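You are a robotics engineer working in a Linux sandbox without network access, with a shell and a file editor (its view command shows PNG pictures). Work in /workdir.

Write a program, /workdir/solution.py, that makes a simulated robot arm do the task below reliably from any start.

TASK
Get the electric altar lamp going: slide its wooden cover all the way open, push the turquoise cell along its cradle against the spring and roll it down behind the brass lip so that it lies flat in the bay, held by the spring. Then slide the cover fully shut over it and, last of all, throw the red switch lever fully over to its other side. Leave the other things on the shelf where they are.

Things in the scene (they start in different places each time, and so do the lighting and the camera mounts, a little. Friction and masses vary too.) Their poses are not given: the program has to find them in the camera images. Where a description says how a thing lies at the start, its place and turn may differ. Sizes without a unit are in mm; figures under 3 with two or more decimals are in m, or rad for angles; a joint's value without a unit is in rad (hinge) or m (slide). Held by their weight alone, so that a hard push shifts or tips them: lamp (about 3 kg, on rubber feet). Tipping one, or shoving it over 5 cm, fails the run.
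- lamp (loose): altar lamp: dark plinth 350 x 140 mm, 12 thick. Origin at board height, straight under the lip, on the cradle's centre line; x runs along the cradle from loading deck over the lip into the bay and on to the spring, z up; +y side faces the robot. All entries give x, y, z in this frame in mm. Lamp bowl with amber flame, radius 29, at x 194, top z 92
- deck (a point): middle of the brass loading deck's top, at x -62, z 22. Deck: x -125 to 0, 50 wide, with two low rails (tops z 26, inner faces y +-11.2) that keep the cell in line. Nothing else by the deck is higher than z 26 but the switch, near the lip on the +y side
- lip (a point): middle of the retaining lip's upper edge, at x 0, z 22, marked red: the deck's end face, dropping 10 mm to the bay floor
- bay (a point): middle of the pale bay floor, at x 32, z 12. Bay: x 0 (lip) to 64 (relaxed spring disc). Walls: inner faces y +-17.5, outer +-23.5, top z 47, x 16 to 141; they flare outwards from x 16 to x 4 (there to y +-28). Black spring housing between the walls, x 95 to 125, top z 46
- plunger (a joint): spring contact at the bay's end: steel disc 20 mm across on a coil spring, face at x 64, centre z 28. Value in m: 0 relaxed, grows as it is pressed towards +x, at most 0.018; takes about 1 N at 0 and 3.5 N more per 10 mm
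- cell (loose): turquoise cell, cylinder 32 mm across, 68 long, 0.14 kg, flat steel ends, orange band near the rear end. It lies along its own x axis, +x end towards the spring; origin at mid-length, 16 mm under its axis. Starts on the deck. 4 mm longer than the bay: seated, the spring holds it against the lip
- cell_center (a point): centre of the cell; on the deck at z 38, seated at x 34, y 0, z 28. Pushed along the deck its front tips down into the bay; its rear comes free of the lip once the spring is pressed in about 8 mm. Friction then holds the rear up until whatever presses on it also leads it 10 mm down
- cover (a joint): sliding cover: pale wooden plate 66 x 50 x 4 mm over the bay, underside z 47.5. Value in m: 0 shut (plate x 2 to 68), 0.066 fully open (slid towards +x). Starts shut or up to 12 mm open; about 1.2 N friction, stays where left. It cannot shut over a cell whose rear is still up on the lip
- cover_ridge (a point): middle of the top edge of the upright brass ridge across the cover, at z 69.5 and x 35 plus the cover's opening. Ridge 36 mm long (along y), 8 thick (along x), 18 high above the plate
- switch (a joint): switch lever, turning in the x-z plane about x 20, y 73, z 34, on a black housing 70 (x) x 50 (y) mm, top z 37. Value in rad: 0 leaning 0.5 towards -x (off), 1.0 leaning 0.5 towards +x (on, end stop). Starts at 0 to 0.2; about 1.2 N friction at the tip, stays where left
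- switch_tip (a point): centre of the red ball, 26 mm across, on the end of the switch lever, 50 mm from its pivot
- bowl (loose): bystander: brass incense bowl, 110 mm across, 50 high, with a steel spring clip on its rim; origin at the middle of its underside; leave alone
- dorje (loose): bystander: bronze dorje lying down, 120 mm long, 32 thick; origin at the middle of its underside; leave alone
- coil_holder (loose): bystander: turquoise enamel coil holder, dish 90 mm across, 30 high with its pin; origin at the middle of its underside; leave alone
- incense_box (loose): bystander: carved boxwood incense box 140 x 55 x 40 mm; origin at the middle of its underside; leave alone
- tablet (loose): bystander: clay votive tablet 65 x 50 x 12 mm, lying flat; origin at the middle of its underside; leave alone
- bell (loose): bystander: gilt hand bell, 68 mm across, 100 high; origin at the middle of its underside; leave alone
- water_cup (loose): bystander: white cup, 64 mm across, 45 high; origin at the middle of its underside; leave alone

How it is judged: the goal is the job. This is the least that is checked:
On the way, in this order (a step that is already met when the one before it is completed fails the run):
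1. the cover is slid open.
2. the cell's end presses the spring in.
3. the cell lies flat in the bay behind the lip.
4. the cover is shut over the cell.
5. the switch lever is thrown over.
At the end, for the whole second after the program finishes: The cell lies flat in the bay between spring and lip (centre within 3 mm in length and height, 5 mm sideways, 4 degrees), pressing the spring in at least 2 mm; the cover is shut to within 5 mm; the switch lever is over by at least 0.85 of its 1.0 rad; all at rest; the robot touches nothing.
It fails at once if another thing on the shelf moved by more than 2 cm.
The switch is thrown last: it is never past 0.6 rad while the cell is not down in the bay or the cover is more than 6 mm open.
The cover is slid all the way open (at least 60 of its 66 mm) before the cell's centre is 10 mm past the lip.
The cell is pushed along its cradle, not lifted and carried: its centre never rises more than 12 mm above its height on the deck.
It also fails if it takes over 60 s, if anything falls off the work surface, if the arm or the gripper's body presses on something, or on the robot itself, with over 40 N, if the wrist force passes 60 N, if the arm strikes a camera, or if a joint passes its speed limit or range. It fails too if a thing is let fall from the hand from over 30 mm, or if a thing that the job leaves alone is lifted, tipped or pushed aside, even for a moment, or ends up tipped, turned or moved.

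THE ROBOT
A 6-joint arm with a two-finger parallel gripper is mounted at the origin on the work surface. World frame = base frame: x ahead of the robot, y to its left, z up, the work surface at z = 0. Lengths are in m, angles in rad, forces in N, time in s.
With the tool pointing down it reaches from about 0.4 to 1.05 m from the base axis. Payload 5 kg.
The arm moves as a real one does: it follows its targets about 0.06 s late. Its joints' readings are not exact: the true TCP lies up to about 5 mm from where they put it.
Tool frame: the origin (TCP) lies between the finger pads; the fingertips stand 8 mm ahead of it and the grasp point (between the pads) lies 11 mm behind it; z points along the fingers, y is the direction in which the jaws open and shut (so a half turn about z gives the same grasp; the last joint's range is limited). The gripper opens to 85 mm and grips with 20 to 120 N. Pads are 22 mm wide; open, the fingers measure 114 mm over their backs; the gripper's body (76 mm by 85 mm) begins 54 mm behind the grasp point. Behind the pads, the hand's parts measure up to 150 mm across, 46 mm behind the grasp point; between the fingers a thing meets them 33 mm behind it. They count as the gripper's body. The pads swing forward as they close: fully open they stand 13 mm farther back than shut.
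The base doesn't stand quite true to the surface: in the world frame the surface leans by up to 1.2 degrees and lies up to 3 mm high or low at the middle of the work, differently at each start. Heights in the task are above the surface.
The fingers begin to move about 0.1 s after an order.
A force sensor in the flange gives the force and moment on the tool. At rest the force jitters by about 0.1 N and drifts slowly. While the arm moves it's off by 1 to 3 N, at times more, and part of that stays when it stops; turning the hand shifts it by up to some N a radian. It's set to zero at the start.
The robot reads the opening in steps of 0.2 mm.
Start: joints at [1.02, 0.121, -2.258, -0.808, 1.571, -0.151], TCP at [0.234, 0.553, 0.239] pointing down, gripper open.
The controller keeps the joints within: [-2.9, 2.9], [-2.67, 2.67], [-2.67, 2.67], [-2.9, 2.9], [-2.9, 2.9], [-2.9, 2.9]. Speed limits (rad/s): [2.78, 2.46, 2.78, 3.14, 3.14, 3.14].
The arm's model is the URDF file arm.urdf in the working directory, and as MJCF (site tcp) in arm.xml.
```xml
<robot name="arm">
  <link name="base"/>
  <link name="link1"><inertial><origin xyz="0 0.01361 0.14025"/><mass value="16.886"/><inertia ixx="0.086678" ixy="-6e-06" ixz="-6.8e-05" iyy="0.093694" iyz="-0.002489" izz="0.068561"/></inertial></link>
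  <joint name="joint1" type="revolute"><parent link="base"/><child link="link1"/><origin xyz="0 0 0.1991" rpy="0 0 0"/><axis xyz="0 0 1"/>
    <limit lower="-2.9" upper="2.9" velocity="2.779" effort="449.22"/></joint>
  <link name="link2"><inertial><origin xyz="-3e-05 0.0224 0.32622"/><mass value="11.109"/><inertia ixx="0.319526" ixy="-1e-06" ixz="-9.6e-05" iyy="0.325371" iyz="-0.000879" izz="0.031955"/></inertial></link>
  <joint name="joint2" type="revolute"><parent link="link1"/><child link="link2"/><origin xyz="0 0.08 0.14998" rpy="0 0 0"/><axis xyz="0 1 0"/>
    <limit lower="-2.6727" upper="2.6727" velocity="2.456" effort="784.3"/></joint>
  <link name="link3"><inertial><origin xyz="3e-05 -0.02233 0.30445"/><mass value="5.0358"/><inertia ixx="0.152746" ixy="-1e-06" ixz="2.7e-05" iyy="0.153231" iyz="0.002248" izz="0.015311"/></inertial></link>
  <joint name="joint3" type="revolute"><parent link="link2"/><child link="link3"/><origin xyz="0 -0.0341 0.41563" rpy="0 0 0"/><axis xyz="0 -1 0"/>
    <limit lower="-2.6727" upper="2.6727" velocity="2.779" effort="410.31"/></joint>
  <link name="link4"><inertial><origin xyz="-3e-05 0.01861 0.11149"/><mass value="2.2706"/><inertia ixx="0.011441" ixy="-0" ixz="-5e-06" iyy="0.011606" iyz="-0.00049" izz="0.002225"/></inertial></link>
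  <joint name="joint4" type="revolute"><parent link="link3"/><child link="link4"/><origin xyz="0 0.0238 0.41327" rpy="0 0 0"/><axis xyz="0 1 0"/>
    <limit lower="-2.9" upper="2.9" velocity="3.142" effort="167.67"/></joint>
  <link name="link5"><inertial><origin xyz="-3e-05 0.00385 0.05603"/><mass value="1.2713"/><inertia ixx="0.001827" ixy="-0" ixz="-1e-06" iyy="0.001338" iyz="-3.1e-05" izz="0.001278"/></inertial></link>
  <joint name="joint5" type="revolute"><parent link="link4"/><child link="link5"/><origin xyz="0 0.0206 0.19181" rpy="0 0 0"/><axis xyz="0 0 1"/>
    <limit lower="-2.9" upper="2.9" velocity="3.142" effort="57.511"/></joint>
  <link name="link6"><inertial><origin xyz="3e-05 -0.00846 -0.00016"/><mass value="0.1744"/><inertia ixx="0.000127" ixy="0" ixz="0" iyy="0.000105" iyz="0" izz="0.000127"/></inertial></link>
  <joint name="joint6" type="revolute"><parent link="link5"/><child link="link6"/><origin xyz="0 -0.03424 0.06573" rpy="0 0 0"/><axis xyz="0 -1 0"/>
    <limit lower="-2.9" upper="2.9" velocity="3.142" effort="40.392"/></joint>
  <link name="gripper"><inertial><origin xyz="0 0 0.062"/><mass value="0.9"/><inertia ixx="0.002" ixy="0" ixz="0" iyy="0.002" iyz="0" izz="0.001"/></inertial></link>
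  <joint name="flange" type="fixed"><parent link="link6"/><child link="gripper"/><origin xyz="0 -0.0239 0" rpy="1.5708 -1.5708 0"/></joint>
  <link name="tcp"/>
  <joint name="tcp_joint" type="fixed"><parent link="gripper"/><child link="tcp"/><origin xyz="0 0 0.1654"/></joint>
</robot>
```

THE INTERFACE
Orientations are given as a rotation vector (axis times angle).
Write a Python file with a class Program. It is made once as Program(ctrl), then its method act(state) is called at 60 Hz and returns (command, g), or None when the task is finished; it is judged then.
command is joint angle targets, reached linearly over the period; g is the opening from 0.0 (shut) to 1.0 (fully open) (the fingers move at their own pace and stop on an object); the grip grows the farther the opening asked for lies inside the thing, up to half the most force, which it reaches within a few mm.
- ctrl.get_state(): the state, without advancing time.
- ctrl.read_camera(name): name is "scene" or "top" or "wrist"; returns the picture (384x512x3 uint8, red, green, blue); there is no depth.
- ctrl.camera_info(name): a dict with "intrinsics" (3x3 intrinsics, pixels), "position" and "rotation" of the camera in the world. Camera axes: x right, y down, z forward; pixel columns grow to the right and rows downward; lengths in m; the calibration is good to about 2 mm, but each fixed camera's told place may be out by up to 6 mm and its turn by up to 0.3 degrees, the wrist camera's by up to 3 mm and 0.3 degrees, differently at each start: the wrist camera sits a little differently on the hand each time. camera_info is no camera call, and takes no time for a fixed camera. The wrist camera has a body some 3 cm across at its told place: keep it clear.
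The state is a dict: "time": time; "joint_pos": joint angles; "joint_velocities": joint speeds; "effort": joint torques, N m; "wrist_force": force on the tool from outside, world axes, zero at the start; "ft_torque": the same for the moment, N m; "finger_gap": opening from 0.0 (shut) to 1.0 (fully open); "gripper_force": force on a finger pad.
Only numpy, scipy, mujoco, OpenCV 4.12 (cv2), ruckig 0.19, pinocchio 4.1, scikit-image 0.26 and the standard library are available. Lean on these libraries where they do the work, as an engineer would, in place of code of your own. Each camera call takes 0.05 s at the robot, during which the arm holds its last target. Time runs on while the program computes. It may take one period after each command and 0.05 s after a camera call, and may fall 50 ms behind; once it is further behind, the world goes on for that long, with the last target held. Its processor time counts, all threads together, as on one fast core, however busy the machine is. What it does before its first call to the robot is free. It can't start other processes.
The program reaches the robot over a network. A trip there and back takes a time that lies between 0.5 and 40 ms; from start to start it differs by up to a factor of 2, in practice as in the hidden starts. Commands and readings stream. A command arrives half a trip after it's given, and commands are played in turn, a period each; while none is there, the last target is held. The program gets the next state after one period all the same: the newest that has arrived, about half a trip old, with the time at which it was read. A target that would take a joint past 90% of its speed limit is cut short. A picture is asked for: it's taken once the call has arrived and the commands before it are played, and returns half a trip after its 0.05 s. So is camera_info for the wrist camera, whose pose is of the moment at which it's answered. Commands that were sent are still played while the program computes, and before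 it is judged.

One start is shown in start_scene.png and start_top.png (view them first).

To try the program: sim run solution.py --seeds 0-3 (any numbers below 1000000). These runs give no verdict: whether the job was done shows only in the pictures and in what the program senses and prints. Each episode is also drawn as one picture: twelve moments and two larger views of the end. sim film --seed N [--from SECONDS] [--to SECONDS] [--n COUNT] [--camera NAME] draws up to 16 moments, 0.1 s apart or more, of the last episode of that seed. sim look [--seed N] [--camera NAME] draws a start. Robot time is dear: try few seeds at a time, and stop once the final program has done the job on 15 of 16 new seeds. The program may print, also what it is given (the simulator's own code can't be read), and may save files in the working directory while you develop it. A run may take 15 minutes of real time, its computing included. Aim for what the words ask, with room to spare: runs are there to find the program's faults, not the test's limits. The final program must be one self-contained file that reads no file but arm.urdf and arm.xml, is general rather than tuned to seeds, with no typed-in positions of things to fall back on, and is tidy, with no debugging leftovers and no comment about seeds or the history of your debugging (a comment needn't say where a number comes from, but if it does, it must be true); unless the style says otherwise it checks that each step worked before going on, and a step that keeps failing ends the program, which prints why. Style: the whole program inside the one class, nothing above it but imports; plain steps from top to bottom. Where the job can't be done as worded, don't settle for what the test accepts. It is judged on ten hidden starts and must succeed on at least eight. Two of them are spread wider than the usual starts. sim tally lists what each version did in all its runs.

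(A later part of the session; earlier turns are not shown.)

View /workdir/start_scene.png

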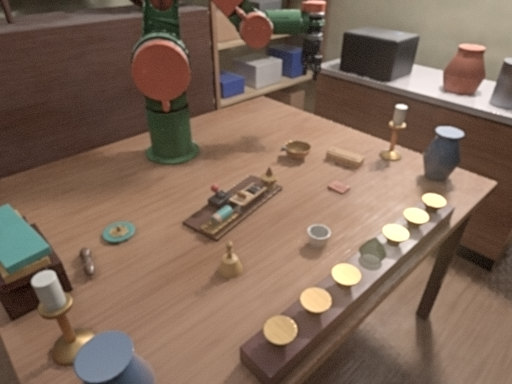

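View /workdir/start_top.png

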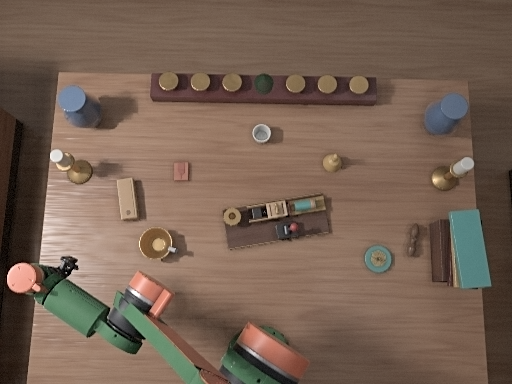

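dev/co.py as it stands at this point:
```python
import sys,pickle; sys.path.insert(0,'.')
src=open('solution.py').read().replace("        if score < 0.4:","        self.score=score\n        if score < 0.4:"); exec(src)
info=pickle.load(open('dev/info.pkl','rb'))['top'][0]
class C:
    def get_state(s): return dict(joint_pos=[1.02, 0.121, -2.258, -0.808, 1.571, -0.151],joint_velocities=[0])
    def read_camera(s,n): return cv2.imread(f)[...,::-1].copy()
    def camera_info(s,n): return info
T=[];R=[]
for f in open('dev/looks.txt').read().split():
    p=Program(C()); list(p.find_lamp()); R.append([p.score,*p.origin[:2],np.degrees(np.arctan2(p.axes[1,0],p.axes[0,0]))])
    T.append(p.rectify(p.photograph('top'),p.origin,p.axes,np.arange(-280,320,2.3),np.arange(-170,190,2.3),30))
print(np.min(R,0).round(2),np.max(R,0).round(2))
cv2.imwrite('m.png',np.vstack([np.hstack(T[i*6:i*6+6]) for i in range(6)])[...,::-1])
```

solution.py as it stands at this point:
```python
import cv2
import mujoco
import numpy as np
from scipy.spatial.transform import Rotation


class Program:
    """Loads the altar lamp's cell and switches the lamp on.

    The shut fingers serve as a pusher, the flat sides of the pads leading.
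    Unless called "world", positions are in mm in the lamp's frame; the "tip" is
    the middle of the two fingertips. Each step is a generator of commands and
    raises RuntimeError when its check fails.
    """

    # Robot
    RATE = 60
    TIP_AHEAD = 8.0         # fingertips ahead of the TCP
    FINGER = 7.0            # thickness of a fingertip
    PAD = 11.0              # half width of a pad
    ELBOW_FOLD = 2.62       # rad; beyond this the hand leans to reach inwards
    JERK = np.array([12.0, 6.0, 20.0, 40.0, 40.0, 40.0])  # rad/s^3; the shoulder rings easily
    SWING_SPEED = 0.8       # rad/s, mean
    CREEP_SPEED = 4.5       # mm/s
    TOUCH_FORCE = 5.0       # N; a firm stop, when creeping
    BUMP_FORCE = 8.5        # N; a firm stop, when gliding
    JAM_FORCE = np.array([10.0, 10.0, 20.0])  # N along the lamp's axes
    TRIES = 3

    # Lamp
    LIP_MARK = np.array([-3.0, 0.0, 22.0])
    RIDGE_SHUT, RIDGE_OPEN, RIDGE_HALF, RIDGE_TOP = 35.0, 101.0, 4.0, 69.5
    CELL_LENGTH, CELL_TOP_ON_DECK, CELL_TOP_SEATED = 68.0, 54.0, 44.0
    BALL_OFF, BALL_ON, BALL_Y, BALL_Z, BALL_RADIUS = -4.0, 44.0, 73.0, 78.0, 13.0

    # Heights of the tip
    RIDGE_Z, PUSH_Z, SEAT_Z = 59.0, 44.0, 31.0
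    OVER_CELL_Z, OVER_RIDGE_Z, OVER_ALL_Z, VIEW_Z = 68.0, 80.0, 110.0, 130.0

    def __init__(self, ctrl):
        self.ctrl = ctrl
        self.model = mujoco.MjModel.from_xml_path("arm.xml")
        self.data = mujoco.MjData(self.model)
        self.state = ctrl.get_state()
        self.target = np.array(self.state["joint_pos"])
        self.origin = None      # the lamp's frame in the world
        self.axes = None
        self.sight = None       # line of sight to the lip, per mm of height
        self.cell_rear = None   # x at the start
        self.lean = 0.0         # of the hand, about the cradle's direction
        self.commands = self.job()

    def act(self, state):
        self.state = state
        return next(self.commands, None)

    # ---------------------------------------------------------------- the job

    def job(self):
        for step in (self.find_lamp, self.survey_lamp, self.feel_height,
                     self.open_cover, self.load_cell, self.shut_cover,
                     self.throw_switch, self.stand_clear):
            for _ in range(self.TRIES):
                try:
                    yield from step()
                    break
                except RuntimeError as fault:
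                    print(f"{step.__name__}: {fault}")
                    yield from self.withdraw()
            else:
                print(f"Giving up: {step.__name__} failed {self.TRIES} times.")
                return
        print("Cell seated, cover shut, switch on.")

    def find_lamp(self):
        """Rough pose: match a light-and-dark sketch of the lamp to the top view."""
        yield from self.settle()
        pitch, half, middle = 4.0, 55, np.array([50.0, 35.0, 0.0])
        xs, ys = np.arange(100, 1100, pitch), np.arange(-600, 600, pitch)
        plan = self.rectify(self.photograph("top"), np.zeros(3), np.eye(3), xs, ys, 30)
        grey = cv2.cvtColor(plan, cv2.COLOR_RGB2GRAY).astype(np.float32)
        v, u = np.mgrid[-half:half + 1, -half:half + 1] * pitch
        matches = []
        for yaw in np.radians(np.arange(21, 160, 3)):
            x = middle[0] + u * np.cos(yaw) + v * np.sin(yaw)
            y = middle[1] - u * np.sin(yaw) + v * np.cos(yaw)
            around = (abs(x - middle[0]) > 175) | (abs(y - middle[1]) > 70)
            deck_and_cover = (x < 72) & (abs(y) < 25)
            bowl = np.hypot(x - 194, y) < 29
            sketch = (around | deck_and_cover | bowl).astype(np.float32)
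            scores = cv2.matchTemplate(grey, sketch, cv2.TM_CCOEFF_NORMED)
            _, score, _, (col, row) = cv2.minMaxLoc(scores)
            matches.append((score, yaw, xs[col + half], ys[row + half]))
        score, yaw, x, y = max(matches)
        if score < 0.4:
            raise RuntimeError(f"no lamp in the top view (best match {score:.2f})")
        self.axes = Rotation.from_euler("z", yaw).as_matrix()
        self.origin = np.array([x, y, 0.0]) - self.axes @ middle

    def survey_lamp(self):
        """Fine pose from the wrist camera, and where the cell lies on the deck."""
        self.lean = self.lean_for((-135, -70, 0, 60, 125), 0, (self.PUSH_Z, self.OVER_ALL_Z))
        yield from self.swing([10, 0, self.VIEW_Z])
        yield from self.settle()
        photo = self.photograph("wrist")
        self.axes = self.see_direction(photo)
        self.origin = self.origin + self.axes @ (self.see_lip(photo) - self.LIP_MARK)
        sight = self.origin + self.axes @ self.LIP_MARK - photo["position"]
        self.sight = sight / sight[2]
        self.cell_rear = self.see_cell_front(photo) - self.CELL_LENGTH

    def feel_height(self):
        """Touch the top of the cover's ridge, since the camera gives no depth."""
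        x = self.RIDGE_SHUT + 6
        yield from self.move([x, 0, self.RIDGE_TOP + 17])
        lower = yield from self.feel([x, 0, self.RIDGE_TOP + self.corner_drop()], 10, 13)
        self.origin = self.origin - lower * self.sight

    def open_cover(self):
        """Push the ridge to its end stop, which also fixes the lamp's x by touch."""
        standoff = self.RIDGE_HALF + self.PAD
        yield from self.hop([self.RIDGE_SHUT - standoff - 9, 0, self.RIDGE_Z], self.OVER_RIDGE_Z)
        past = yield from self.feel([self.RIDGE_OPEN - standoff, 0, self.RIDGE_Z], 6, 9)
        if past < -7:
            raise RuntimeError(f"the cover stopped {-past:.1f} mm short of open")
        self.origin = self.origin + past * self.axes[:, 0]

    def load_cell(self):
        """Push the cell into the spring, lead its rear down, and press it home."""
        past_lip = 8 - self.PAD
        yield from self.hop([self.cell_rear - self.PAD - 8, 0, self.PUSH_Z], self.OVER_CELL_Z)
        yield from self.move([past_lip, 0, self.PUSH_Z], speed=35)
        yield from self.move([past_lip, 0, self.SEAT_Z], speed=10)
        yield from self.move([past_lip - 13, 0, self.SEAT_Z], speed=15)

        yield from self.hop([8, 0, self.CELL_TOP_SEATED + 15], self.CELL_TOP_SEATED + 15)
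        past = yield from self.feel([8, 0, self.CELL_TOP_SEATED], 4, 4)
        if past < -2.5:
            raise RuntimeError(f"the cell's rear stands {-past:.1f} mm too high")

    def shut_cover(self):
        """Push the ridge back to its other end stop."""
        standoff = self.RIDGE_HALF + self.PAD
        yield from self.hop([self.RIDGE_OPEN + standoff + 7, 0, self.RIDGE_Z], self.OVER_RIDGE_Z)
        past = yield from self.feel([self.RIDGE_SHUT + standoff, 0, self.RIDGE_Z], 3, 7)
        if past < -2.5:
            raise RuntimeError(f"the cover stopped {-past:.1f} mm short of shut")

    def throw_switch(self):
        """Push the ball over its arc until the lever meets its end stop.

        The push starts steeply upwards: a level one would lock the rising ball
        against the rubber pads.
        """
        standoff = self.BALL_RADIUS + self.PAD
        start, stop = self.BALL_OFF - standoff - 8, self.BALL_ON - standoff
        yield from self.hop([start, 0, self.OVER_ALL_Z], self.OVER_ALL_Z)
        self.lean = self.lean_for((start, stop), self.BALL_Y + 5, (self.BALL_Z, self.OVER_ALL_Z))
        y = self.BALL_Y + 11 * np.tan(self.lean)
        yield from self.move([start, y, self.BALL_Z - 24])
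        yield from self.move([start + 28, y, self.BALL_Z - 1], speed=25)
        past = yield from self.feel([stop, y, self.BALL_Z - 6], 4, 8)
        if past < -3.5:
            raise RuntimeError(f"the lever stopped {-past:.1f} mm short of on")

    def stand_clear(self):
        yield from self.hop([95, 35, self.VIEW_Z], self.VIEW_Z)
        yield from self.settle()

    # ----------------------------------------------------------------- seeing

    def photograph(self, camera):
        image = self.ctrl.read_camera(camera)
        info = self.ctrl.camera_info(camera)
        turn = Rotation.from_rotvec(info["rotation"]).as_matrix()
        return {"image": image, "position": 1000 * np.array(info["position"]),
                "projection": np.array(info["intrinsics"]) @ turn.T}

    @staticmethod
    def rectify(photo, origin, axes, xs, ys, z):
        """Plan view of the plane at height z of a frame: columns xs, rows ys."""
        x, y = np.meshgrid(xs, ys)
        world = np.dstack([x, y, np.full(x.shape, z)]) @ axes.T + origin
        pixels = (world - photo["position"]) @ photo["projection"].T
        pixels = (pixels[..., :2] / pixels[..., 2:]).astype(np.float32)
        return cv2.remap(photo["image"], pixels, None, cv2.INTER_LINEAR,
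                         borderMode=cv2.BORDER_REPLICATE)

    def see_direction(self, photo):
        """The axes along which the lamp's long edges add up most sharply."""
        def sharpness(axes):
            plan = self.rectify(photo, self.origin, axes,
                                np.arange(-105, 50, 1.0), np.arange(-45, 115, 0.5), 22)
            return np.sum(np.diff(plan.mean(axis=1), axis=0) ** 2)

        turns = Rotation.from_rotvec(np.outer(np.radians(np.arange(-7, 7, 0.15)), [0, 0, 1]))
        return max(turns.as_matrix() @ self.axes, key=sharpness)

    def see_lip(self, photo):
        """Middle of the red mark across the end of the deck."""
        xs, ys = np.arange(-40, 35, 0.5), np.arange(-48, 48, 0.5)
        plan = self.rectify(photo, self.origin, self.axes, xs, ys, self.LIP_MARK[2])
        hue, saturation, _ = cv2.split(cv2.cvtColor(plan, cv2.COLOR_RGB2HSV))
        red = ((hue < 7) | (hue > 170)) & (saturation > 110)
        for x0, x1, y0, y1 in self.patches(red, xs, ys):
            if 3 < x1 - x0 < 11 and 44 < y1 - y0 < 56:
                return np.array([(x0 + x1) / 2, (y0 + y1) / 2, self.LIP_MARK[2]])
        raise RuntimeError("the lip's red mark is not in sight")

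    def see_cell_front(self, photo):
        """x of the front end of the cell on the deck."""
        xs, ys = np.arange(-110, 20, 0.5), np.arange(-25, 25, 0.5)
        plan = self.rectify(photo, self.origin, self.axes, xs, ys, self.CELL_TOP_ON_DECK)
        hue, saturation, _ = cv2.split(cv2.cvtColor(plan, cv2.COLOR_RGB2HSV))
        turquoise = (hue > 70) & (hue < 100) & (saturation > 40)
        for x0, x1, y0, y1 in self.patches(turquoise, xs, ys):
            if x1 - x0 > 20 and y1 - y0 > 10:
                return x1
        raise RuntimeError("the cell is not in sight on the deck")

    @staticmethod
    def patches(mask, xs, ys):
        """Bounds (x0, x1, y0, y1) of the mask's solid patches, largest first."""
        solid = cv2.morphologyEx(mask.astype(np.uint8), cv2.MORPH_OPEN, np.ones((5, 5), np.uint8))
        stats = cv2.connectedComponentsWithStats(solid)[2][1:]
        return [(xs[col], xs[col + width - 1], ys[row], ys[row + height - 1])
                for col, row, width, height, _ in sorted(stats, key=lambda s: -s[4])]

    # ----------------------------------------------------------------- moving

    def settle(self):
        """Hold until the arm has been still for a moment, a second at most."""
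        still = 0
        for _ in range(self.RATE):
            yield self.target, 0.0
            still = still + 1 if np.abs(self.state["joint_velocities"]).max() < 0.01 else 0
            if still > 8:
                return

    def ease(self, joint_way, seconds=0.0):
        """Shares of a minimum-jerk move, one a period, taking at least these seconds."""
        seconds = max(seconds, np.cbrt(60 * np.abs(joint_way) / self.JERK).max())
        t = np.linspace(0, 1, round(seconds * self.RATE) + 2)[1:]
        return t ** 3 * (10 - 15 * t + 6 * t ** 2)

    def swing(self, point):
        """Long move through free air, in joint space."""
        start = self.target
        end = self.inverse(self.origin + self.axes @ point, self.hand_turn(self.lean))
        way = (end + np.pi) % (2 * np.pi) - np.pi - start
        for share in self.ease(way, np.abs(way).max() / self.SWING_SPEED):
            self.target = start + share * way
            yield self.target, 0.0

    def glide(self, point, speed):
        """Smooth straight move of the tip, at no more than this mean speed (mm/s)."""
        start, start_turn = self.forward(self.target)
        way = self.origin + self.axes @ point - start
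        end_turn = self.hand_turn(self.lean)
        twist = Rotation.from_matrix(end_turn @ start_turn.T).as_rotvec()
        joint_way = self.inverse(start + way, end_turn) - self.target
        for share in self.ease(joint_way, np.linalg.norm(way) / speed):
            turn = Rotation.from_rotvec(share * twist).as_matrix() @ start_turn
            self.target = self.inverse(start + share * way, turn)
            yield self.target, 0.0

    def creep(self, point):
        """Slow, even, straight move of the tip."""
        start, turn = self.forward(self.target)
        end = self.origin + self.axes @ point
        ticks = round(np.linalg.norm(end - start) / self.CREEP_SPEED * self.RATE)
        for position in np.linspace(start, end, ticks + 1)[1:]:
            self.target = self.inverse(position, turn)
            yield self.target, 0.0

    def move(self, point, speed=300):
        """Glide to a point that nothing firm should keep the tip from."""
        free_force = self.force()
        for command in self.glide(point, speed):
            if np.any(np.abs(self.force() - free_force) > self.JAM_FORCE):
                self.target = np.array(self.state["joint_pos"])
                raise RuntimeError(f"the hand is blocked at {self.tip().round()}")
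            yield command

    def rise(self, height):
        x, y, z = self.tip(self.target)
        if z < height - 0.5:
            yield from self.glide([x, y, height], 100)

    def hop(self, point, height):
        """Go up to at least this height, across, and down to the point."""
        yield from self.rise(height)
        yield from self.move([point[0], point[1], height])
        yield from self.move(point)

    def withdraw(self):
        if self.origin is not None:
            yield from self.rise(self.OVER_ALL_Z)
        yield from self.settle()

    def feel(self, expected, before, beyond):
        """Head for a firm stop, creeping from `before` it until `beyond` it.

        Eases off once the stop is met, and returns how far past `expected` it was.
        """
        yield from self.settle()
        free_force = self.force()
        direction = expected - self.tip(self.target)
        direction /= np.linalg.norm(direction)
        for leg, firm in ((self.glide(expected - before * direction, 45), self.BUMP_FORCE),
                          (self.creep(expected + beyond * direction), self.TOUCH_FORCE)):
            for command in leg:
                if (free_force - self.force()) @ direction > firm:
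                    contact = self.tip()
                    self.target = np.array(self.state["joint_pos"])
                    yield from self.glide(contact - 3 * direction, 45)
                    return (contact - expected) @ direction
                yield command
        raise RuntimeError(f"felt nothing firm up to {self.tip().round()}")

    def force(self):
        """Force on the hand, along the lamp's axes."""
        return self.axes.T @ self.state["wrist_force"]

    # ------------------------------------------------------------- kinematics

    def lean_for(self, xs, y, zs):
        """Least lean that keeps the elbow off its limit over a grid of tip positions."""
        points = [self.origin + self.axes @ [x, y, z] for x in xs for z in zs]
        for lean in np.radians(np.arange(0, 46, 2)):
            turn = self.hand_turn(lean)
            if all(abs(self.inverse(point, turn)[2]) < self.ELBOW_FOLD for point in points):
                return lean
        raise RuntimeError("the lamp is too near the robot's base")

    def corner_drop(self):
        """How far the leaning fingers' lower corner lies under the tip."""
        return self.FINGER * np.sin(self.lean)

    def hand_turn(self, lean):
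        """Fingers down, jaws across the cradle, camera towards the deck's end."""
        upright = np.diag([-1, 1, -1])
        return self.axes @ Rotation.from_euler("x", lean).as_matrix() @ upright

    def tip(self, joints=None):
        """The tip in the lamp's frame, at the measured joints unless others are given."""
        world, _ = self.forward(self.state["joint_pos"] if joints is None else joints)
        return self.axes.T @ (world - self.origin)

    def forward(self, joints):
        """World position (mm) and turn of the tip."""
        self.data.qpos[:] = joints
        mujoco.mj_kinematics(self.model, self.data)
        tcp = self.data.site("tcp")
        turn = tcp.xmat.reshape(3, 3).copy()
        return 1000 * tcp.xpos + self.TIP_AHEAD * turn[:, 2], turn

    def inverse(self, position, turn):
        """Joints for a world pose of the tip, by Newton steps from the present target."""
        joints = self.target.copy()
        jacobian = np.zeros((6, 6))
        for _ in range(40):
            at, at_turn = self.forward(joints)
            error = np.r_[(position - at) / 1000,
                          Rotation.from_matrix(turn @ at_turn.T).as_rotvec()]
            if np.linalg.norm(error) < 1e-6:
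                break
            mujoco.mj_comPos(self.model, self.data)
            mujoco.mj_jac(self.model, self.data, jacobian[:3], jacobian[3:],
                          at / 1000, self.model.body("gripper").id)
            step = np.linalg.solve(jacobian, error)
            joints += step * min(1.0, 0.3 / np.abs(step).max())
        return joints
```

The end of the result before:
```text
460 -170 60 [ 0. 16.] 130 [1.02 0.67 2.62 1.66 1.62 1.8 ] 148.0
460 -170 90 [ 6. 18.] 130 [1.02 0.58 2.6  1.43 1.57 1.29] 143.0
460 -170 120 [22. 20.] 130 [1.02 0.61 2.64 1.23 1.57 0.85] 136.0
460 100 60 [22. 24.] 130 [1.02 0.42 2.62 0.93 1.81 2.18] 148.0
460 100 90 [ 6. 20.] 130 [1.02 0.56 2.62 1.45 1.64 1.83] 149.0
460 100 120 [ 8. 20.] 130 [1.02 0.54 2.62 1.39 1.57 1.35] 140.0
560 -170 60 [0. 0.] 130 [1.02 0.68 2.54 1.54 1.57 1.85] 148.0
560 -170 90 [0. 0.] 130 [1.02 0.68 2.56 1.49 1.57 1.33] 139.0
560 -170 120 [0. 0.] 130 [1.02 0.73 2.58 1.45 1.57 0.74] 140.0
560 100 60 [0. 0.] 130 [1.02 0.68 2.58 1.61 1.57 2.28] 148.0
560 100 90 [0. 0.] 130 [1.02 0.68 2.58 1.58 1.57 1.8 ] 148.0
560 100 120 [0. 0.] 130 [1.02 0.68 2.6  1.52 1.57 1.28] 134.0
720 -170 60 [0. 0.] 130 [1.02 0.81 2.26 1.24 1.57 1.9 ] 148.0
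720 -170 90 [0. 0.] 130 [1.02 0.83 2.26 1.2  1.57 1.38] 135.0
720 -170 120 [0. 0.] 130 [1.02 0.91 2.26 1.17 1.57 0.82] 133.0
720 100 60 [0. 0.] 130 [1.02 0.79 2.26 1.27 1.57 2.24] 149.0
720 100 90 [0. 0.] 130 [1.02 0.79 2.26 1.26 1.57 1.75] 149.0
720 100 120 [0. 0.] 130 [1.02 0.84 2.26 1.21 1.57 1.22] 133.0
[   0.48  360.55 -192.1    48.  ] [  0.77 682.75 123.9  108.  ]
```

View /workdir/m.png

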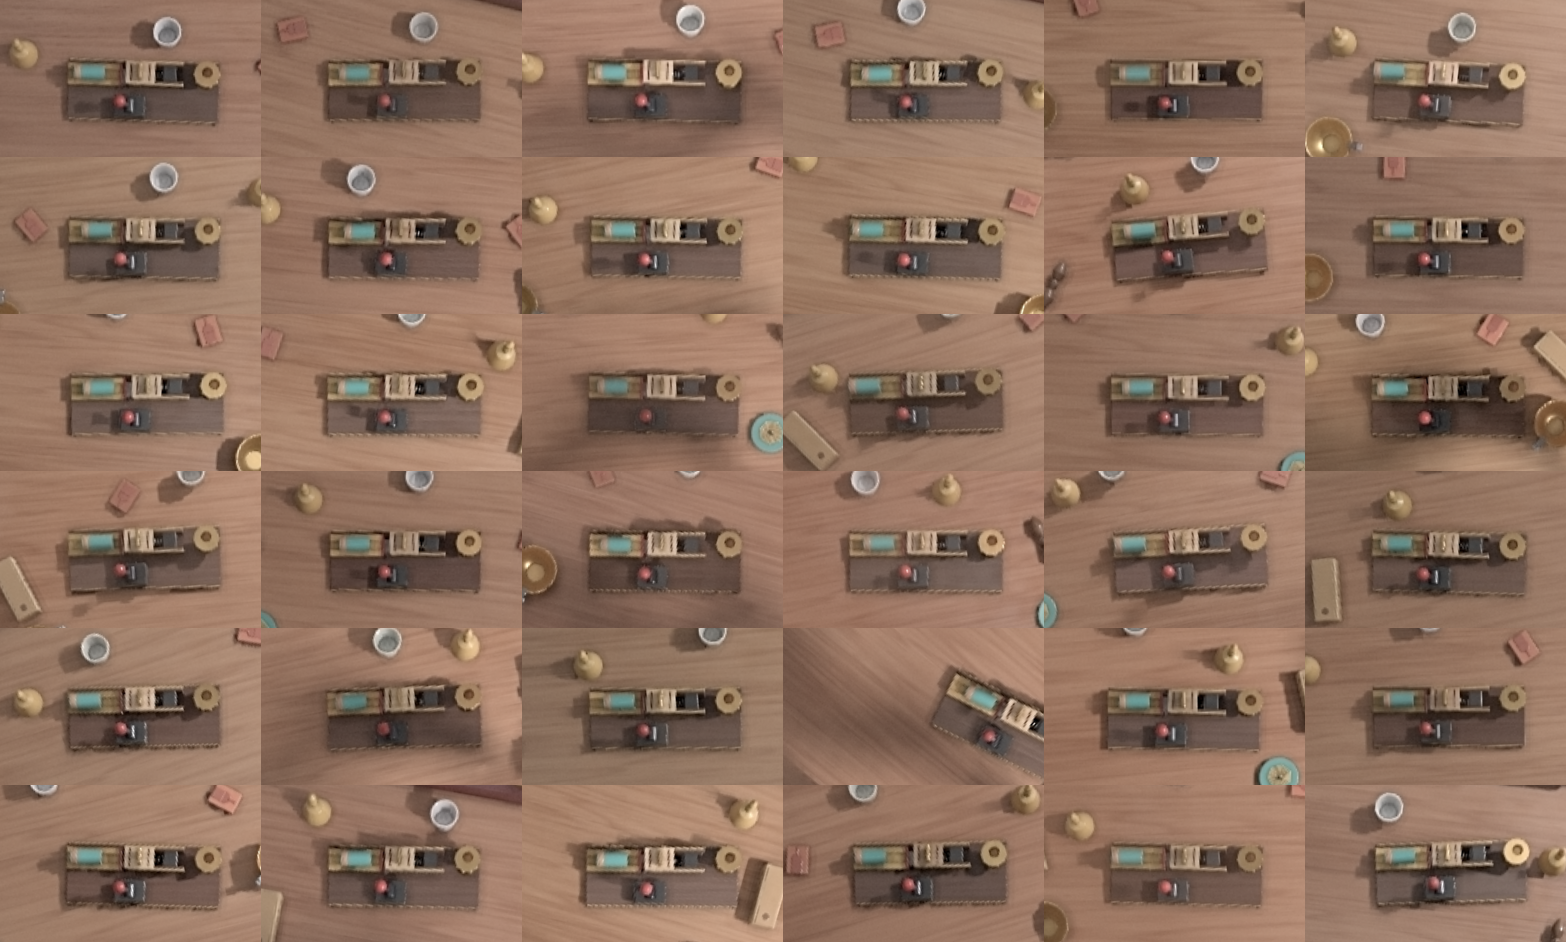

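```bash
cd /workdir; python - <<'E'
s=open('solution.py').read()
def rep(a,b):
    global s
    assert a in s,a
    s=s.replace(a,b)
rep('''        """Rough pose: match a light-and-dark sketch of the lamp to the top view."""''','''        """Rough pose: match a light-and-dark sketch of the lamp to the top view.

        A match counts only with turquoise on its deck, which rules out shadows.
        """''')
rep('''        v, u = np.mgrid''','''        turquoise = self.turquoise(plan).astype(np.float32)
        v, u = np.mgrid''')
rep('''            _, score, _,''','''            deck = ((abs(x + 62) < 62) & (abs(y) < 25)).astype(np.float32)
            cell_area = cv2.matchTemplate(turquoise, deck, cv2.TM_CCORR) * pitch ** 2
            scores *= np.minimum(cell_area / 500, 1)
            _, score, _,''')
rep("score < 0.4:","score < 0.3:")
rep("np.arange(-7, 7, 0.15)","np.arange(-10, 10, 0.2)")
rep('''        hue, saturation, _ = cv2.split(cv2.cvtColor(plan, cv2.COLOR_RGB2HSV))
        turquoise = (hue > 70) & (hue < 100) & (saturation > 40)
        for x0, x1, y0, y1 in self.patches(turquoise, xs, ys):''','''        for x0, x1, y0, y1 in self.patches(self.turquoise(plan), xs, ys):''')
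rep('''    @staticmethod
    def patches''','''    @staticmethod
    def turquoise(image):
        hue, saturation, _ = cv2.split(cv2.cvtColor(image, cv2.COLOR_RGB2HSV))
        return (hue > 70) & (hue < 100) & (saturation > 40)

    @staticmethod
    def patches''')
rep('''        hue, saturation, _ = cv2.split(cv2.cvtColor(plan, cv2.COLOR_RGB2HSV))
        red = ((hue < 7) | (hue > 170)) & (saturation > 110)
''','''        redness = plan @ np.array([1.0, -2.0, 1.0])
        red = redness > 0.6 * cv2.blur(redness, (8, 80)).max()
''')
rep("self.cell_rear - self.PAD - 8","self.cell_rear - self.PAD - 5")
open('solution.py','w').write(s)
E
cat >> dev/co.py <<'E'
print(np.sort(np.array(R)[:,0]).round(2))
import glob
for g in glob.glob('dev/log*pkl'):
    D=pickle.load(open(g,'rb')); p.origin=D['o']; p.axes=Rotation.from_euler('z',.08).as_matrix()@D['A']; ph=D['ph'][1]
    p.axes=p.see_direction(ph); print(g,Rotation.from_matrix(p.axes@D['A'].T).as_rotvec(degrees=True)[2].round(2),p.see_lip(ph),p.see_cell_front(ph))
E
sed -i 's/score < 0.4/score < 0.3/g' dev/co.py; python dev/co.py
```

View /workdir/m.png

```text
[ 4.8000e-01  4.9234e+02 -1.9210e+02  7.2000e+01] [  0.77 682.75 123.9  108.  ]
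[0.48 0.52 0.53 0.56 0.57 0.58 0.59 0.6  0.6  0.63 0.64 0.65 0.65 0.65
 0.66 0.66 0.67 0.67 0.67 0.68 0.69 0.69 0.69 0.7  0.7  0.7  0.71 0.71
 0.72 0.73 0.73 0.73 0.73 0.76 0.76 0.77]
dev/log_617_-61.pkl -0.02 [-4.   -0.75 22.  ] -44.0
dev/log_625_-63.pkl -0.02 [-1.  -0.5 22. ] -42.5
dev/log_499_3.pkl -0.02 [-3.5  1.  22. ] -20.5
dev/log_624_-63.pkl -0.02 [-1.   -0.75 22.  ] -42.5
dev/log_502_1.pkl -0.02 [-1.  1. 22.] -18.0
dev/log_586_0.pkl -0.02 [-3.75 -0.75 22.  ] -54.5
```

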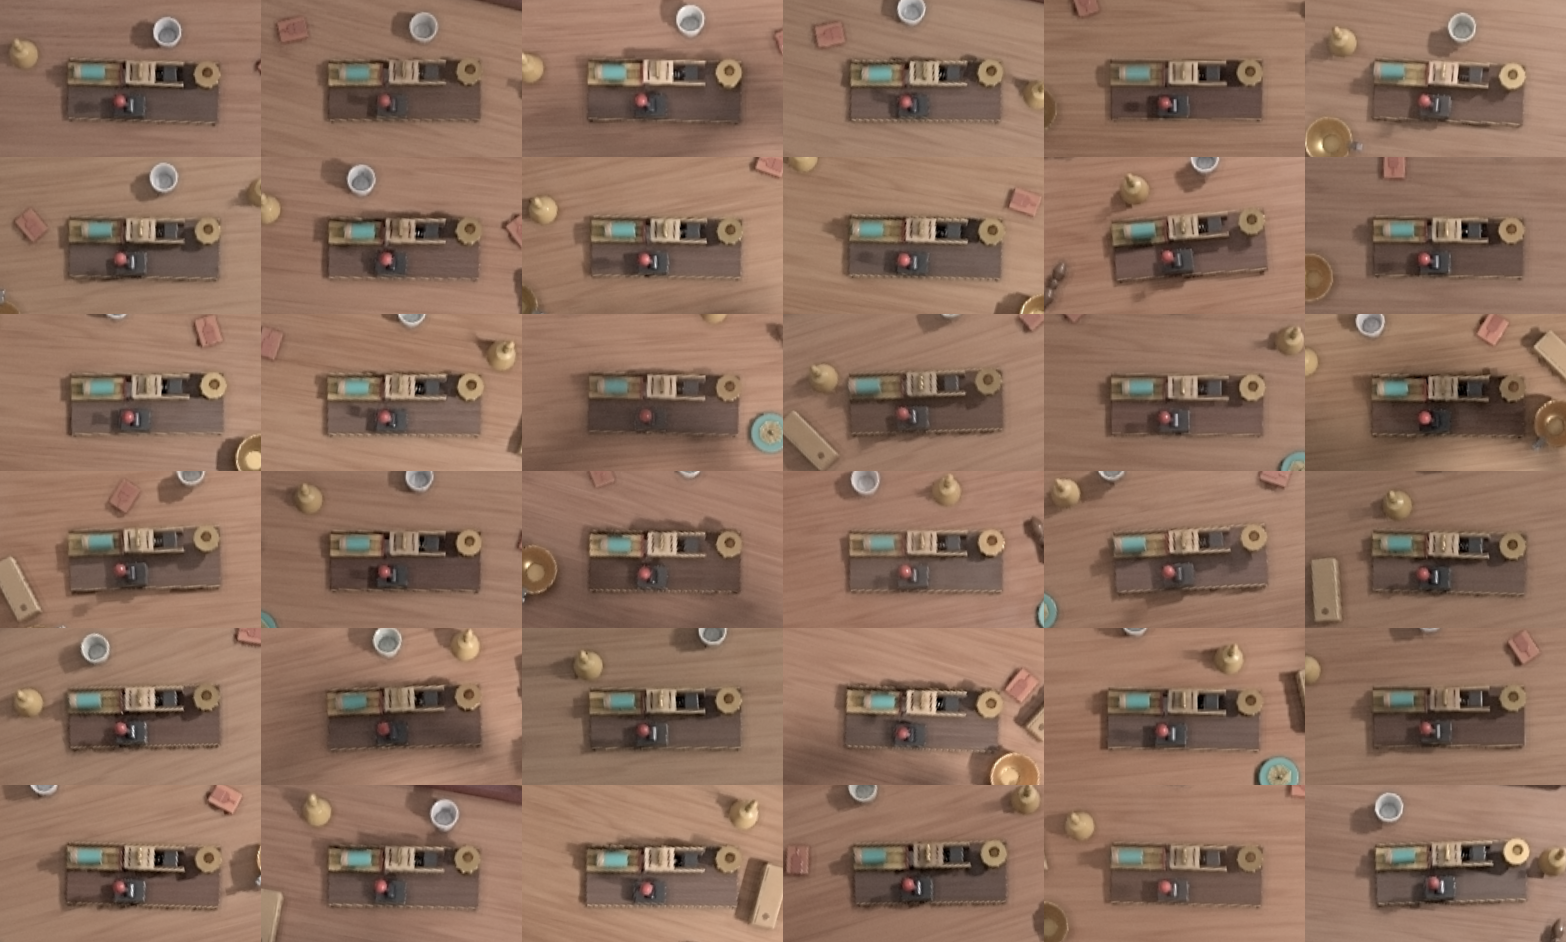

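```bash
cd /workdir; cat solution.py dev/tail.py > dev/run.py; sim run dev/run.py --seeds 30,35,47
```

```bash
cd /workdir; cat solution.py
```

```text
seed 30: ran (40.54 s, 0.36 s of it while the program computed)
  peaks (forces smoothed over 0.04 s; joint_speed as a share of its limit): {'wrist_N': 10.28, 'joint_speed': 0.48}
  printed:
    lip [ -0.5 -13.5  22. ]
    cell -27.5
    t 7.0 feel [41.   0.  69.5] past -2.55 peak [1.89 5.05 9.35] before [0.78 0.78 0.81]
    t 12.2 feel [86.  0. 59.] past -2.44 peak [6.62 1.75 2.91] before [2.94 1.75 2.52]
    t 17.9 move [-3.  0. 44.] peak [6.11 1.67 1.54] end [-6.11  0.22  0.01]
    t 19.2 move [-3.  0. 31.] peak [1.83 2.11 7.05] end [ 0.02 -0.46  5.57]
    t 20.1 move [-16.   0.  31.] peak [5.64 1.09 6.08] end [ 5.43  0.44 -5.15]
    t 24.0 feel [ 8.  0. 44.] past -0.27 peak [1.8  1.59 7.53] before [0.75 1.35 1.12]
    t 29.8 feel [50.  0. 59.] past 0.23 peak [9.36 1.92 1.9 ] before [3.54 1.92 1.83]
    t 34.2 move [-8. 73. 77.] peak [1.95 0.93 2.35] end [-1.   -0.11 -0.95]
    t 36.7 feel [20. 73. 72.] past 1.58 peak [6.31 1.76 3.54] before [2.79 1.69 3.54]
    Cell seated, cover shut, switch on.
    dev/log_649_-109.pkl origin [ 649.35 -109.75    2.55] yaw 93.8 lean 0.0 q3min -2.352
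seed 35: ran (41.68 s, 0.34 s of it while the program computed)
  peaks (forces smoothed over 0.04 s; joint_speed as a share of its limit): {'wrist_N': 9.26, 'joint_speed': 0.48}
  printed:
    lip [-6.5  -1.75 22.  ]
    cell -52.0
    t 7.3 feel [41.   0.  69.5] past -1.36 peak [1.97 4.49 8.62] before [0.77 1.03 0.74]
    t 12.3 feel [86.  0. 59.] past -2.77 peak [7.1  2.72 2.68] before [3.31 2.35 2.  ]
    t 18.8 move [-3.  0. 44.] peak [5.28 1.42 1.86] end [-4.91  0.3   0.54]
    t 20.1 move [-3.  0. 31.] peak [1.55 2.27 6.25] end [ 0.78 -0.42  4.19]
    t 21.0 move [-16.   0.  31.] peak [5.32 1.59 5.75] end [ 4.62 -0.04 -5.15]
    t 25.1 feel [ 8.  0. 44.] past 0.36 peak [2.28 1.17 7.25] before [1.09 1.17 0.92]
    t 30.9 feel [50.  0. 59.] past 0.27 peak [9.15 1.88 3.52] before [3.27 1.71 2.73]
    t 35.4 move [-8. 73. 77.] peak [1.36 1.29 3.51] end [-0.78 -0.93 -1.77]
    t 37.8 feel [20. 73. 72.] past 1.62 peak [6.36 3.1  3.86] before [2.64 1.81 3.86]
    Cell seated, cover shut, switch on.
    dev/log_632_-122.pkl origin [ 632.21 -122.57    1.36] yaw 106.2 lean 0.0 q3min -2.385
seed 47: ran (44.09 s, 0.34 s of it while the program computed)
  peaks (forces smoothed over 0.04 s; joint_speed as a share of its limit): {'wrist_N': 11.71, 'joint_speed': 0.47}
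  printed:
    lip [-18.5    1.75  22.  ]
    cell -20.0
    t 8.7 feel [41.    0.   70.23] past 1.54 peak [1.76 2.93 9.14] before [0.71 1.12 0.99]
    t 14.6 feel [86.  0. 59.] past 0.20 peak [10.32  1.85  2.27] before [2.92 1.64 2.27]
    t 20.5 move [-3.  0. 44.] peak [5.65 1.58 1.41] end [-5.44  0.09 -0.29]
    t 21.8 move [-3.  0. 31.] peak [2.74 1.57 9.87] end [-1.88  0.83  8.58]
    t 22.7 move [-16.   0.  31.] peak [8.48 0.87 9.26] end [ 8.07 -0.17 -8.84]
    t 26.9 feel [ 8.  0. 44.] past -0.46 peak [5.21 0.83 9.8 ] before [0.96 0.83 0.9 ]
    t 33.0 feel [50.  0. 59.] past 0.23 peak [10.79  2.18  2.54] before [2.67 2.18 1.88]
    t 35.9 move [-36.    76.57  54.  ] peak [1.95 1.91 3.91] end [ 0.    0.95 -0.65]
    t 37.4 move [-8.   76.57 77.  ] peak [1.57 1.44 1.54] end [-1.31 -1.21 -0.22]
    t 40.0 feel [20.   76.57 72.  ] past 1.72 peak [7.71 2.34 6.08] before [2.25 2.13 3.33]
    Cell seated, cover shut, switch on.
    dev/log_483_100.pkl origin [483.74 100.41  -1.54] yaw 77.0 lean 18.0 q3min -2.602
seed 30 drawn, picture: /workdir/pics/film_15_30.png
seed 35 drawn, picture: /workdir/pics/film_15_35.png
seed 47 drawn, picture: /workdir/pics/film_15_47.png
3 run
```

```text
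import cv2
import mujoco
import numpy as np
from scipy.spatial.transform import Rotation


class Program:
    """Loads the altar lamp's cell and switches the lamp on.

    The shut fingers serve as a pusher, the flat sides of the pads leading.
    Unless called "world", positions are in mm in the lamp's frame; the "tip" is
    the middle of the two fingertips. Each step is a generator of commands and
    raises RuntimeError when its check fails.
    """

    # Robot
    RATE = 60
    TIP_AHEAD = 8.0         # fingertips ahead of the TCP
    FINGER = 7.0            # thickness of a fingertip
    PAD = 11.0              # half width of a pad
    ELBOW_FOLD = 2.62       # rad; beyond this the hand leans to reach inwards
    JERK = np.array([12.0, 6.0, 20.0, 40.0, 40.0, 40.0])  # rad/s^3; the shoulder rings easily
    SWING_SPEED = 0.8       # rad/s, mean
    CREEP_SPEED = 4.5       # mm/s
    TOUCH_FORCE = 5.0       # N; a firm stop, when creeping
    BUMP_FORCE = 8.5        # N; a firm stop, when gliding
    JAM_FORCE = np.array([10.0, 10.0, 20.0])  # N along the lamp's axes
    TRIES = 3

    # Lamp
    LIP_MARK = np.array([-3.0, 0.0, 22.0])
    RIDGE_SHUT, RIDGE_OPEN, RIDGE_HALF, RIDGE_TOP = 35.0, 101.0, 4.0, 69.5
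    CELL_LENGTH, CELL_TOP_ON_DECK, CELL_TOP_SEATED = 68.0, 54.0, 44.0
    BALL_OFF, BALL_ON, BALL_Y, BALL_Z, BALL_RADIUS = -4.0, 44.0, 73.0, 78.0, 13.0

    # Heights of the tip
    RIDGE_Z, PUSH_Z, SEAT_Z = 59.0, 44.0, 31.0
    OVER_CELL_Z, OVER_RIDGE_Z, OVER_ALL_Z, VIEW_Z = 68.0, 80.0, 110.0, 130.0

    def __init__(self, ctrl):
        self.ctrl = ctrl
        self.model = mujoco.MjModel.from_xml_path("arm.xml")
        self.data = mujoco.MjData(self.model)
        self.state = ctrl.get_state()
        self.target = np.array(self.state["joint_pos"])
        self.origin = None      # the lamp's frame in the world
        self.axes = None
        self.sight = None       # line of sight to the lip, per mm of height
        self.cell_rear = None   # x at the start
        self.lean = 0.0         # of the hand, about the cradle's direction
        self.commands = self.job()

    def act(self, state):
        self.state = state
        return next(self.commands, None)

    # ---------------------------------------------------------------- the job

    def job(self):
        for step in (self.find_lamp, self.survey_lamp, self.feel_height,
                     self.open_cover, self.load_cell, self.shut_cover,
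                     self.throw_switch, self.stand_clear):
            for _ in range(self.TRIES):
                try:
                    yield from step()
                    break
                except RuntimeError as fault:
                    print(f"{step.__name__}: {fault}")
                    yield from self.withdraw()
            else:
                print(f"Giving up: {step.__name__} failed {self.TRIES} times.")
                return
        print("Cell seated, cover shut, switch on.")

    def find_lamp(self):
        """Rough pose: match a light-and-dark sketch of the lamp to the top view.

        A match counts only with turquoise on its deck, which rules out shadows.
        """
        yield from self.settle()
        pitch, half, middle = 4.0, 55, np.array([50.0, 35.0, 0.0])
        xs, ys = np.arange(100, 1100, pitch), np.arange(-600, 600, pitch)
        plan = self.rectify(self.photograph("top"), np.zeros(3), np.eye(3), xs, ys, 30)
        grey = cv2.cvtColor(plan, cv2.COLOR_RGB2GRAY).astype(np.float32)
        turquoise = self.turquoise(plan).astype(np.float32)
        v, u = np.mgrid[-half:half + 1, -half:half + 1] * pitch
        matches = []
        for yaw in np.radians(np.arange(21, 160, 3)):
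            x = middle[0] + u * np.cos(yaw) + v * np.sin(yaw)
            y = middle[1] - u * np.sin(yaw) + v * np.cos(yaw)
            around = (abs(x - middle[0]) > 175) | (abs(y - middle[1]) > 70)
            deck_and_cover = (x < 72) & (abs(y) < 25)
            bowl = np.hypot(x - 194, y) < 29
            sketch = (around | deck_and_cover | bowl).astype(np.float32)
            scores = cv2.matchTemplate(grey, sketch, cv2.TM_CCOEFF_NORMED)
            deck = ((abs(x + 62) < 62) & (abs(y) < 25)).astype(np.float32)
            cell_area = cv2.matchTemplate(turquoise, deck, cv2.TM_CCORR) * pitch ** 2
            scores *= np.minimum(cell_area / 500, 1)
            _, score, _, (col, row) = cv2.minMaxLoc(scores)
            matches.append((score, yaw, xs[col + half], ys[row + half]))
        score, yaw, x, y = max(matches)
        if score < 0.3:
            raise RuntimeError(f"no lamp in the top view (best match {score:.2f})")
        self.axes = Rotation.from_euler("z", yaw).as_matrix()
        self.origin = np.array([x, y, 0.0]) - self.axes @ middle

    def survey_lamp(self):
        """Fine pose from the wrist camera, and where the cell lies on the deck."""
        self.lean = self.lean_for((-135, -70, 0, 60, 125), 0, (self.PUSH_Z, self.OVER_ALL_Z))
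        yield from self.swing([10, 0, self.VIEW_Z])
        yield from self.settle()
        photo = self.photograph("wrist")
        self.axes = self.see_direction(photo)
        self.origin = self.origin + self.axes @ (self.see_lip(photo) - self.LIP_MARK)
        sight = self.origin + self.axes @ self.LIP_MARK - photo["position"]
        self.sight = sight / sight[2]
        self.cell_rear = self.see_cell_front(photo) - self.CELL_LENGTH

    def feel_height(self):
        """Touch the top of the cover's ridge, since the camera gives no depth."""
        x = self.RIDGE_SHUT + 6
        yield from self.move([x, 0, self.RIDGE_TOP + 17])
        lower = yield from self.feel([x, 0, self.RIDGE_TOP + self.corner_drop()], 10, 13)
        self.origin = self.origin - lower * self.sight

    def open_cover(self):
        """Push the ridge to its end stop, which also fixes the lamp's x by touch."""
        standoff = self.RIDGE_HALF + self.PAD
        yield from self.hop([self.RIDGE_SHUT - standoff - 9, 0, self.RIDGE_Z], self.OVER_RIDGE_Z)
        past = yield from self.feel([self.RIDGE_OPEN - standoff, 0, self.RIDGE_Z], 6, 9)
        if past < -7:
            raise RuntimeError(f"the cover stopped {-past:.1f} mm short of open")
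        self.origin = self.origin + past * self.axes[:, 0]

    def load_cell(self):
        """Push the cell into the spring, lead its rear down, and press it home."""
        past_lip = 8 - self.PAD
        yield from self.hop([self.cell_rear - self.PAD - 5, 0, self.PUSH_Z], self.OVER_CELL_Z)
        yield from self.move([past_lip, 0, self.PUSH_Z], speed=35)
        yield from self.move([past_lip, 0, self.SEAT_Z], speed=10)
        yield from self.move([past_lip - 13, 0, self.SEAT_Z], speed=15)

        yield from self.hop([8, 0, self.CELL_TOP_SEATED + 15], self.CELL_TOP_SEATED + 15)
        past = yield from self.feel([8, 0, self.CELL_TOP_SEATED], 4, 4)
        if past < -2.5:
            raise RuntimeError(f"the cell's rear stands {-past:.1f} mm too high")

    def shut_cover(self):
        """Push the ridge back to its other end stop."""
        standoff = self.RIDGE_HALF + self.PAD
        yield from self.hop([self.RIDGE_OPEN + standoff + 7, 0, self.RIDGE_Z], self.OVER_RIDGE_Z)
        past = yield from self.feel([self.RIDGE_SHUT + standoff, 0, self.RIDGE_Z], 3, 7)
        if past < -2.5:
            raise RuntimeError(f"the cover stopped {-past:.1f} mm short of shut")

    def throw_switch(self):
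        """Push the ball over its arc until the lever meets its end stop.

        The push starts steeply upwards: a level one would lock the rising ball
        against the rubber pads.
        """
        standoff = self.BALL_RADIUS + self.PAD
        start, stop = self.BALL_OFF - standoff - 8, self.BALL_ON - standoff
        yield from self.hop([start, 0, self.OVER_ALL_Z], self.OVER_ALL_Z)
        self.lean = self.lean_for((start, stop), self.BALL_Y + 5, (self.BALL_Z, self.OVER_ALL_Z))
        y = self.BALL_Y + 11 * np.tan(self.lean)
        yield from self.move([start, y, self.BALL_Z - 24])
        yield from self.move([start + 28, y, self.BALL_Z - 1], speed=25)
        past = yield from self.feel([stop, y, self.BALL_Z - 6], 4, 8)
        if past < -3.5:
            raise RuntimeError(f"the lever stopped {-past:.1f} mm short of on")

    def stand_clear(self):
        yield from self.hop([95, 35, self.VIEW_Z], self.VIEW_Z)
        yield from self.settle()

    # ----------------------------------------------------------------- seeing

    def photograph(self, camera):
        image = self.ctrl.read_camera(camera)
        info = self.ctrl.camera_info(camera)
        turn = Rotation.from_rotvec(info["rotation"]).as_matrix()
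        return {"image": image, "position": 1000 * np.array(info["position"]),
                "projection": np.array(info["intrinsics"]) @ turn.T}

    @staticmethod
    def rectify(photo, origin, axes, xs, ys, z):
        """Plan view of the plane at height z of a frame: columns xs, rows ys."""
        x, y = np.meshgrid(xs, ys)
        world = np.dstack([x, y, np.full(x.shape, z)]) @ axes.T + origin
        pixels = (world - photo["position"]) @ photo["projection"].T
        pixels = (pixels[..., :2] / pixels[..., 2:]).astype(np.float32)
        return cv2.remap(photo["image"], pixels, None, cv2.INTER_LINEAR,
                         borderMode=cv2.BORDER_REPLICATE)

    def see_direction(self, photo):
        """The axes along which the lamp's long edges add up most sharply."""
        def sharpness(axes):
            plan = self.rectify(photo, self.origin, axes,
                                np.arange(-105, 50, 1.0), np.arange(-45, 115, 0.5), 22)
            return np.sum(np.diff(plan.mean(axis=1), axis=0) ** 2)

        turns = Rotation.from_rotvec(np.outer(np.radians(np.arange(-10, 10, 0.2)), [0, 0, 1]))
        return max(turns.as_matrix() @ self.axes, key=sharpness)

    def see_lip(self, photo):
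        """Middle of the red mark across the end of the deck."""
        xs, ys = np.arange(-40, 35, 0.5), np.arange(-48, 48, 0.5)
        plan = self.rectify(photo, self.origin, self.axes, xs, ys, self.LIP_MARK[2])
        redness = plan @ np.array([1.0, -2.0, 1.0])
        red = redness > 0.6 * cv2.blur(redness, (8, 80)).max()
        for x0, x1, y0, y1 in self.patches(red, xs, ys):
            if 3 < x1 - x0 < 11 and 44 < y1 - y0 < 56:
                return np.array([(x0 + x1) / 2, (y0 + y1) / 2, self.LIP_MARK[2]])
        raise RuntimeError("the lip's red mark is not in sight")

    def see_cell_front(self, photo):
        """x of the front end of the cell on the deck."""
        xs, ys = np.arange(-110, 20, 0.5), np.arange(-25, 25, 0.5)
        plan = self.rectify(photo, self.origin, self.axes, xs, ys, self.CELL_TOP_ON_DECK)
        for x0, x1, y0, y1 in self.patches(self.turquoise(plan), xs, ys):
            if x1 - x0 > 20 and y1 - y0 > 10:
                return x1
        raise RuntimeError("the cell is not in sight on the deck")

    @staticmethod
    def turquoise(image):
        hue, saturation, _ = cv2.split(cv2.cvtColor(image, cv2.COLOR_RGB2HSV))
        return (hue > 70) & (hue < 100) & (saturation > 40)

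    @staticmethod
    def patches(mask, xs, ys):
        """Bounds (x0, x1, y0, y1) of the mask's solid patches, largest first."""
        solid = cv2.morphologyEx(mask.astype(np.uint8), cv2.MORPH_OPEN, np.ones((5, 5), np.uint8))
        stats = cv2.connectedComponentsWithStats(solid)[2][1:]
        return [(xs[col], xs[col + width - 1], ys[row], ys[row + height - 1])
                for col, row, width, height, _ in sorted(stats, key=lambda s: -s[4])]

    # ----------------------------------------------------------------- moving

    def settle(self):
        """Hold until the arm has been still for a moment, a second at most."""
        still = 0
        for _ in range(self.RATE):
            yield self.target, 0.0
            still = still + 1 if np.abs(self.state["joint_velocities"]).max() < 0.01 else 0
            if still > 8:
                return

    def ease(self, joint_way, seconds=0.0):
        """Shares of a minimum-jerk move, one a period, taking at least these seconds."""
        seconds = max(seconds, np.cbrt(60 * np.abs(joint_way) / self.JERK).max())
        t = np.linspace(0, 1, round(seconds * self.RATE) + 2)[1:]
        return t ** 3 * (10 - 15 * t + 6 * t ** 2)

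    def swing(self, point):
        """Long move through free air, in joint space."""
        start = self.target
        end = self.inverse(self.origin + self.axes @ point, self.hand_turn(self.lean))
        way = (end + np.pi) % (2 * np.pi) - np.pi - start
        for share in self.ease(way, np.abs(way).max() / self.SWING_SPEED):
            self.target = start + share * way
            yield self.target, 0.0

    def glide(self, point, speed):
        """Smooth straight move of the tip, at no more than this mean speed (mm/s)."""
        start, start_turn = self.forward(self.target)
        way = self.origin + self.axes @ point - start
        end_turn = self.hand_turn(self.lean)
        twist = Rotation.from_matrix(end_turn @ start_turn.T).as_rotvec()
        joint_way = self.inverse(start + way, end_turn) - self.target
        for share in self.ease(joint_way, np.linalg.norm(way) / speed):
            turn = Rotation.from_rotvec(share * twist).as_matrix() @ start_turn
            self.target = self.inverse(start + share * way, turn)
            yield self.target, 0.0

    def creep(self, point):
        """Slow, even, straight move of the tip."""
        start, turn = self.forward(self.target)
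        end = self.origin + self.axes @ point
        ticks = round(np.linalg.norm(end - start) / self.CREEP_SPEED * self.RATE)
        for position in np.linspace(start, end, ticks + 1)[1:]:
            self.target = self.inverse(position, turn)
            yield self.target, 0.0

    def move(self, point, speed=300):
        """Glide to a point that nothing firm should keep the tip from."""
        free_force = self.force()
        for command in self.glide(point, speed):
            if np.any(np.abs(self.force() - free_force) > self.JAM_FORCE):
                self.target = np.array(self.state["joint_pos"])
                raise RuntimeError(f"the hand is blocked at {self.tip().round()}")
            yield command

    def rise(self, height):
        x, y, z = self.tip(self.target)
        if z < height - 0.5:
            yield from self.glide([x, y, height], 100)

    def hop(self, point, height):
        """Go up to at least this height, across, and down to the point."""
        yield from self.rise(height)
        yield from self.move([point[0], point[1], height])
        yield from self.move(point)

    def withdraw(self):
        if self.origin is not None:
            yield from self.rise(self.OVER_ALL_Z)
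        yield from self.settle()

    def feel(self, expected, before, beyond):
        """Head for a firm stop, creeping from `before` it until `beyond` it.

        Eases off once the stop is met, and returns how far past `expected` it was.
        """
        yield from self.settle()
        free_force = self.force()
        direction = expected - self.tip(self.target)
        direction /= np.linalg.norm(direction)
        for leg, firm in ((self.glide(expected - before * direction, 45), self.BUMP_FORCE),
                          (self.creep(expected + beyond * direction), self.TOUCH_FORCE)):
            for command in leg:
                if (free_force - self.force()) @ direction > firm:
                    contact = self.tip()
                    self.target = np.array(self.state["joint_pos"])
                    yield from self.glide(contact - 3 * direction, 45)
                    return (contact - expected) @ direction
                yield command
        raise RuntimeError(f"felt nothing firm up to {self.tip().round()}")

    def force(self):
        """Force on the hand, along the lamp's axes."""
        return self.axes.T @ self.state["wrist_force"]

    # ------------------------------------------------------------- kinematics

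    def lean_for(self, xs, y, zs):
        """Least lean that keeps the elbow off its limit over a grid of tip positions."""
        points = [self.origin + self.axes @ [x, y, z] for x in xs for z in zs]
        for lean in np.radians(np.arange(0, 46, 2)):
            turn = self.hand_turn(lean)
            if all(abs(self.inverse(point, turn)[2]) < self.ELBOW_FOLD for point in points):
                return lean
        raise RuntimeError("the lamp is too near the robot's base")

    def corner_drop(self):
        """How far the leaning fingers' lower corner lies under the tip."""
        return self.FINGER * np.sin(self.lean)

    def hand_turn(self, lean):
        """Fingers down, jaws across the cradle, camera towards the deck's end."""
        upright = np.diag([-1, 1, -1])
        return self.axes @ Rotation.from_euler("x", lean).as_matrix() @ upright

    def tip(self, joints=None):
        """The tip in the lamp's frame, at the measured joints unless others are given."""
        world, _ = self.forward(self.state["joint_pos"] if joints is None else joints)
        return self.axes.T @ (world - self.origin)

    def forward(self, joints):
        """World position (mm) and turn of the tip."""
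        self.data.qpos[:] = joints
        mujoco.mj_kinematics(self.model, self.data)
        tcp = self.data.site("tcp")
        turn = tcp.xmat.reshape(3, 3).copy()
        return 1000 * tcp.xpos + self.TIP_AHEAD * turn[:, 2], turn

    def inverse(self, position, turn):
        """Joints for a world pose of the tip, by Newton steps from the present target."""
        joints = self.target.copy()
        jacobian = np.zeros((6, 6))
        for _ in range(40):
            at, at_turn = self.forward(joints)
            error = np.r_[(position - at) / 1000,
                          Rotation.from_matrix(turn @ at_turn.T).as_rotvec()]
            if np.linalg.norm(error) < 1e-6:
                break
            mujoco.mj_comPos(self.model, self.data)
            mujoco.mj_jac(self.model, self.data, jacobian[:3], jacobian[3:],
                          at / 1000, self.model.body("gripper").id)
            step = np.linalg.solve(jacobian, error)
            joints += step * min(1.0, 0.3 / np.abs(step).max())
        return joints
```

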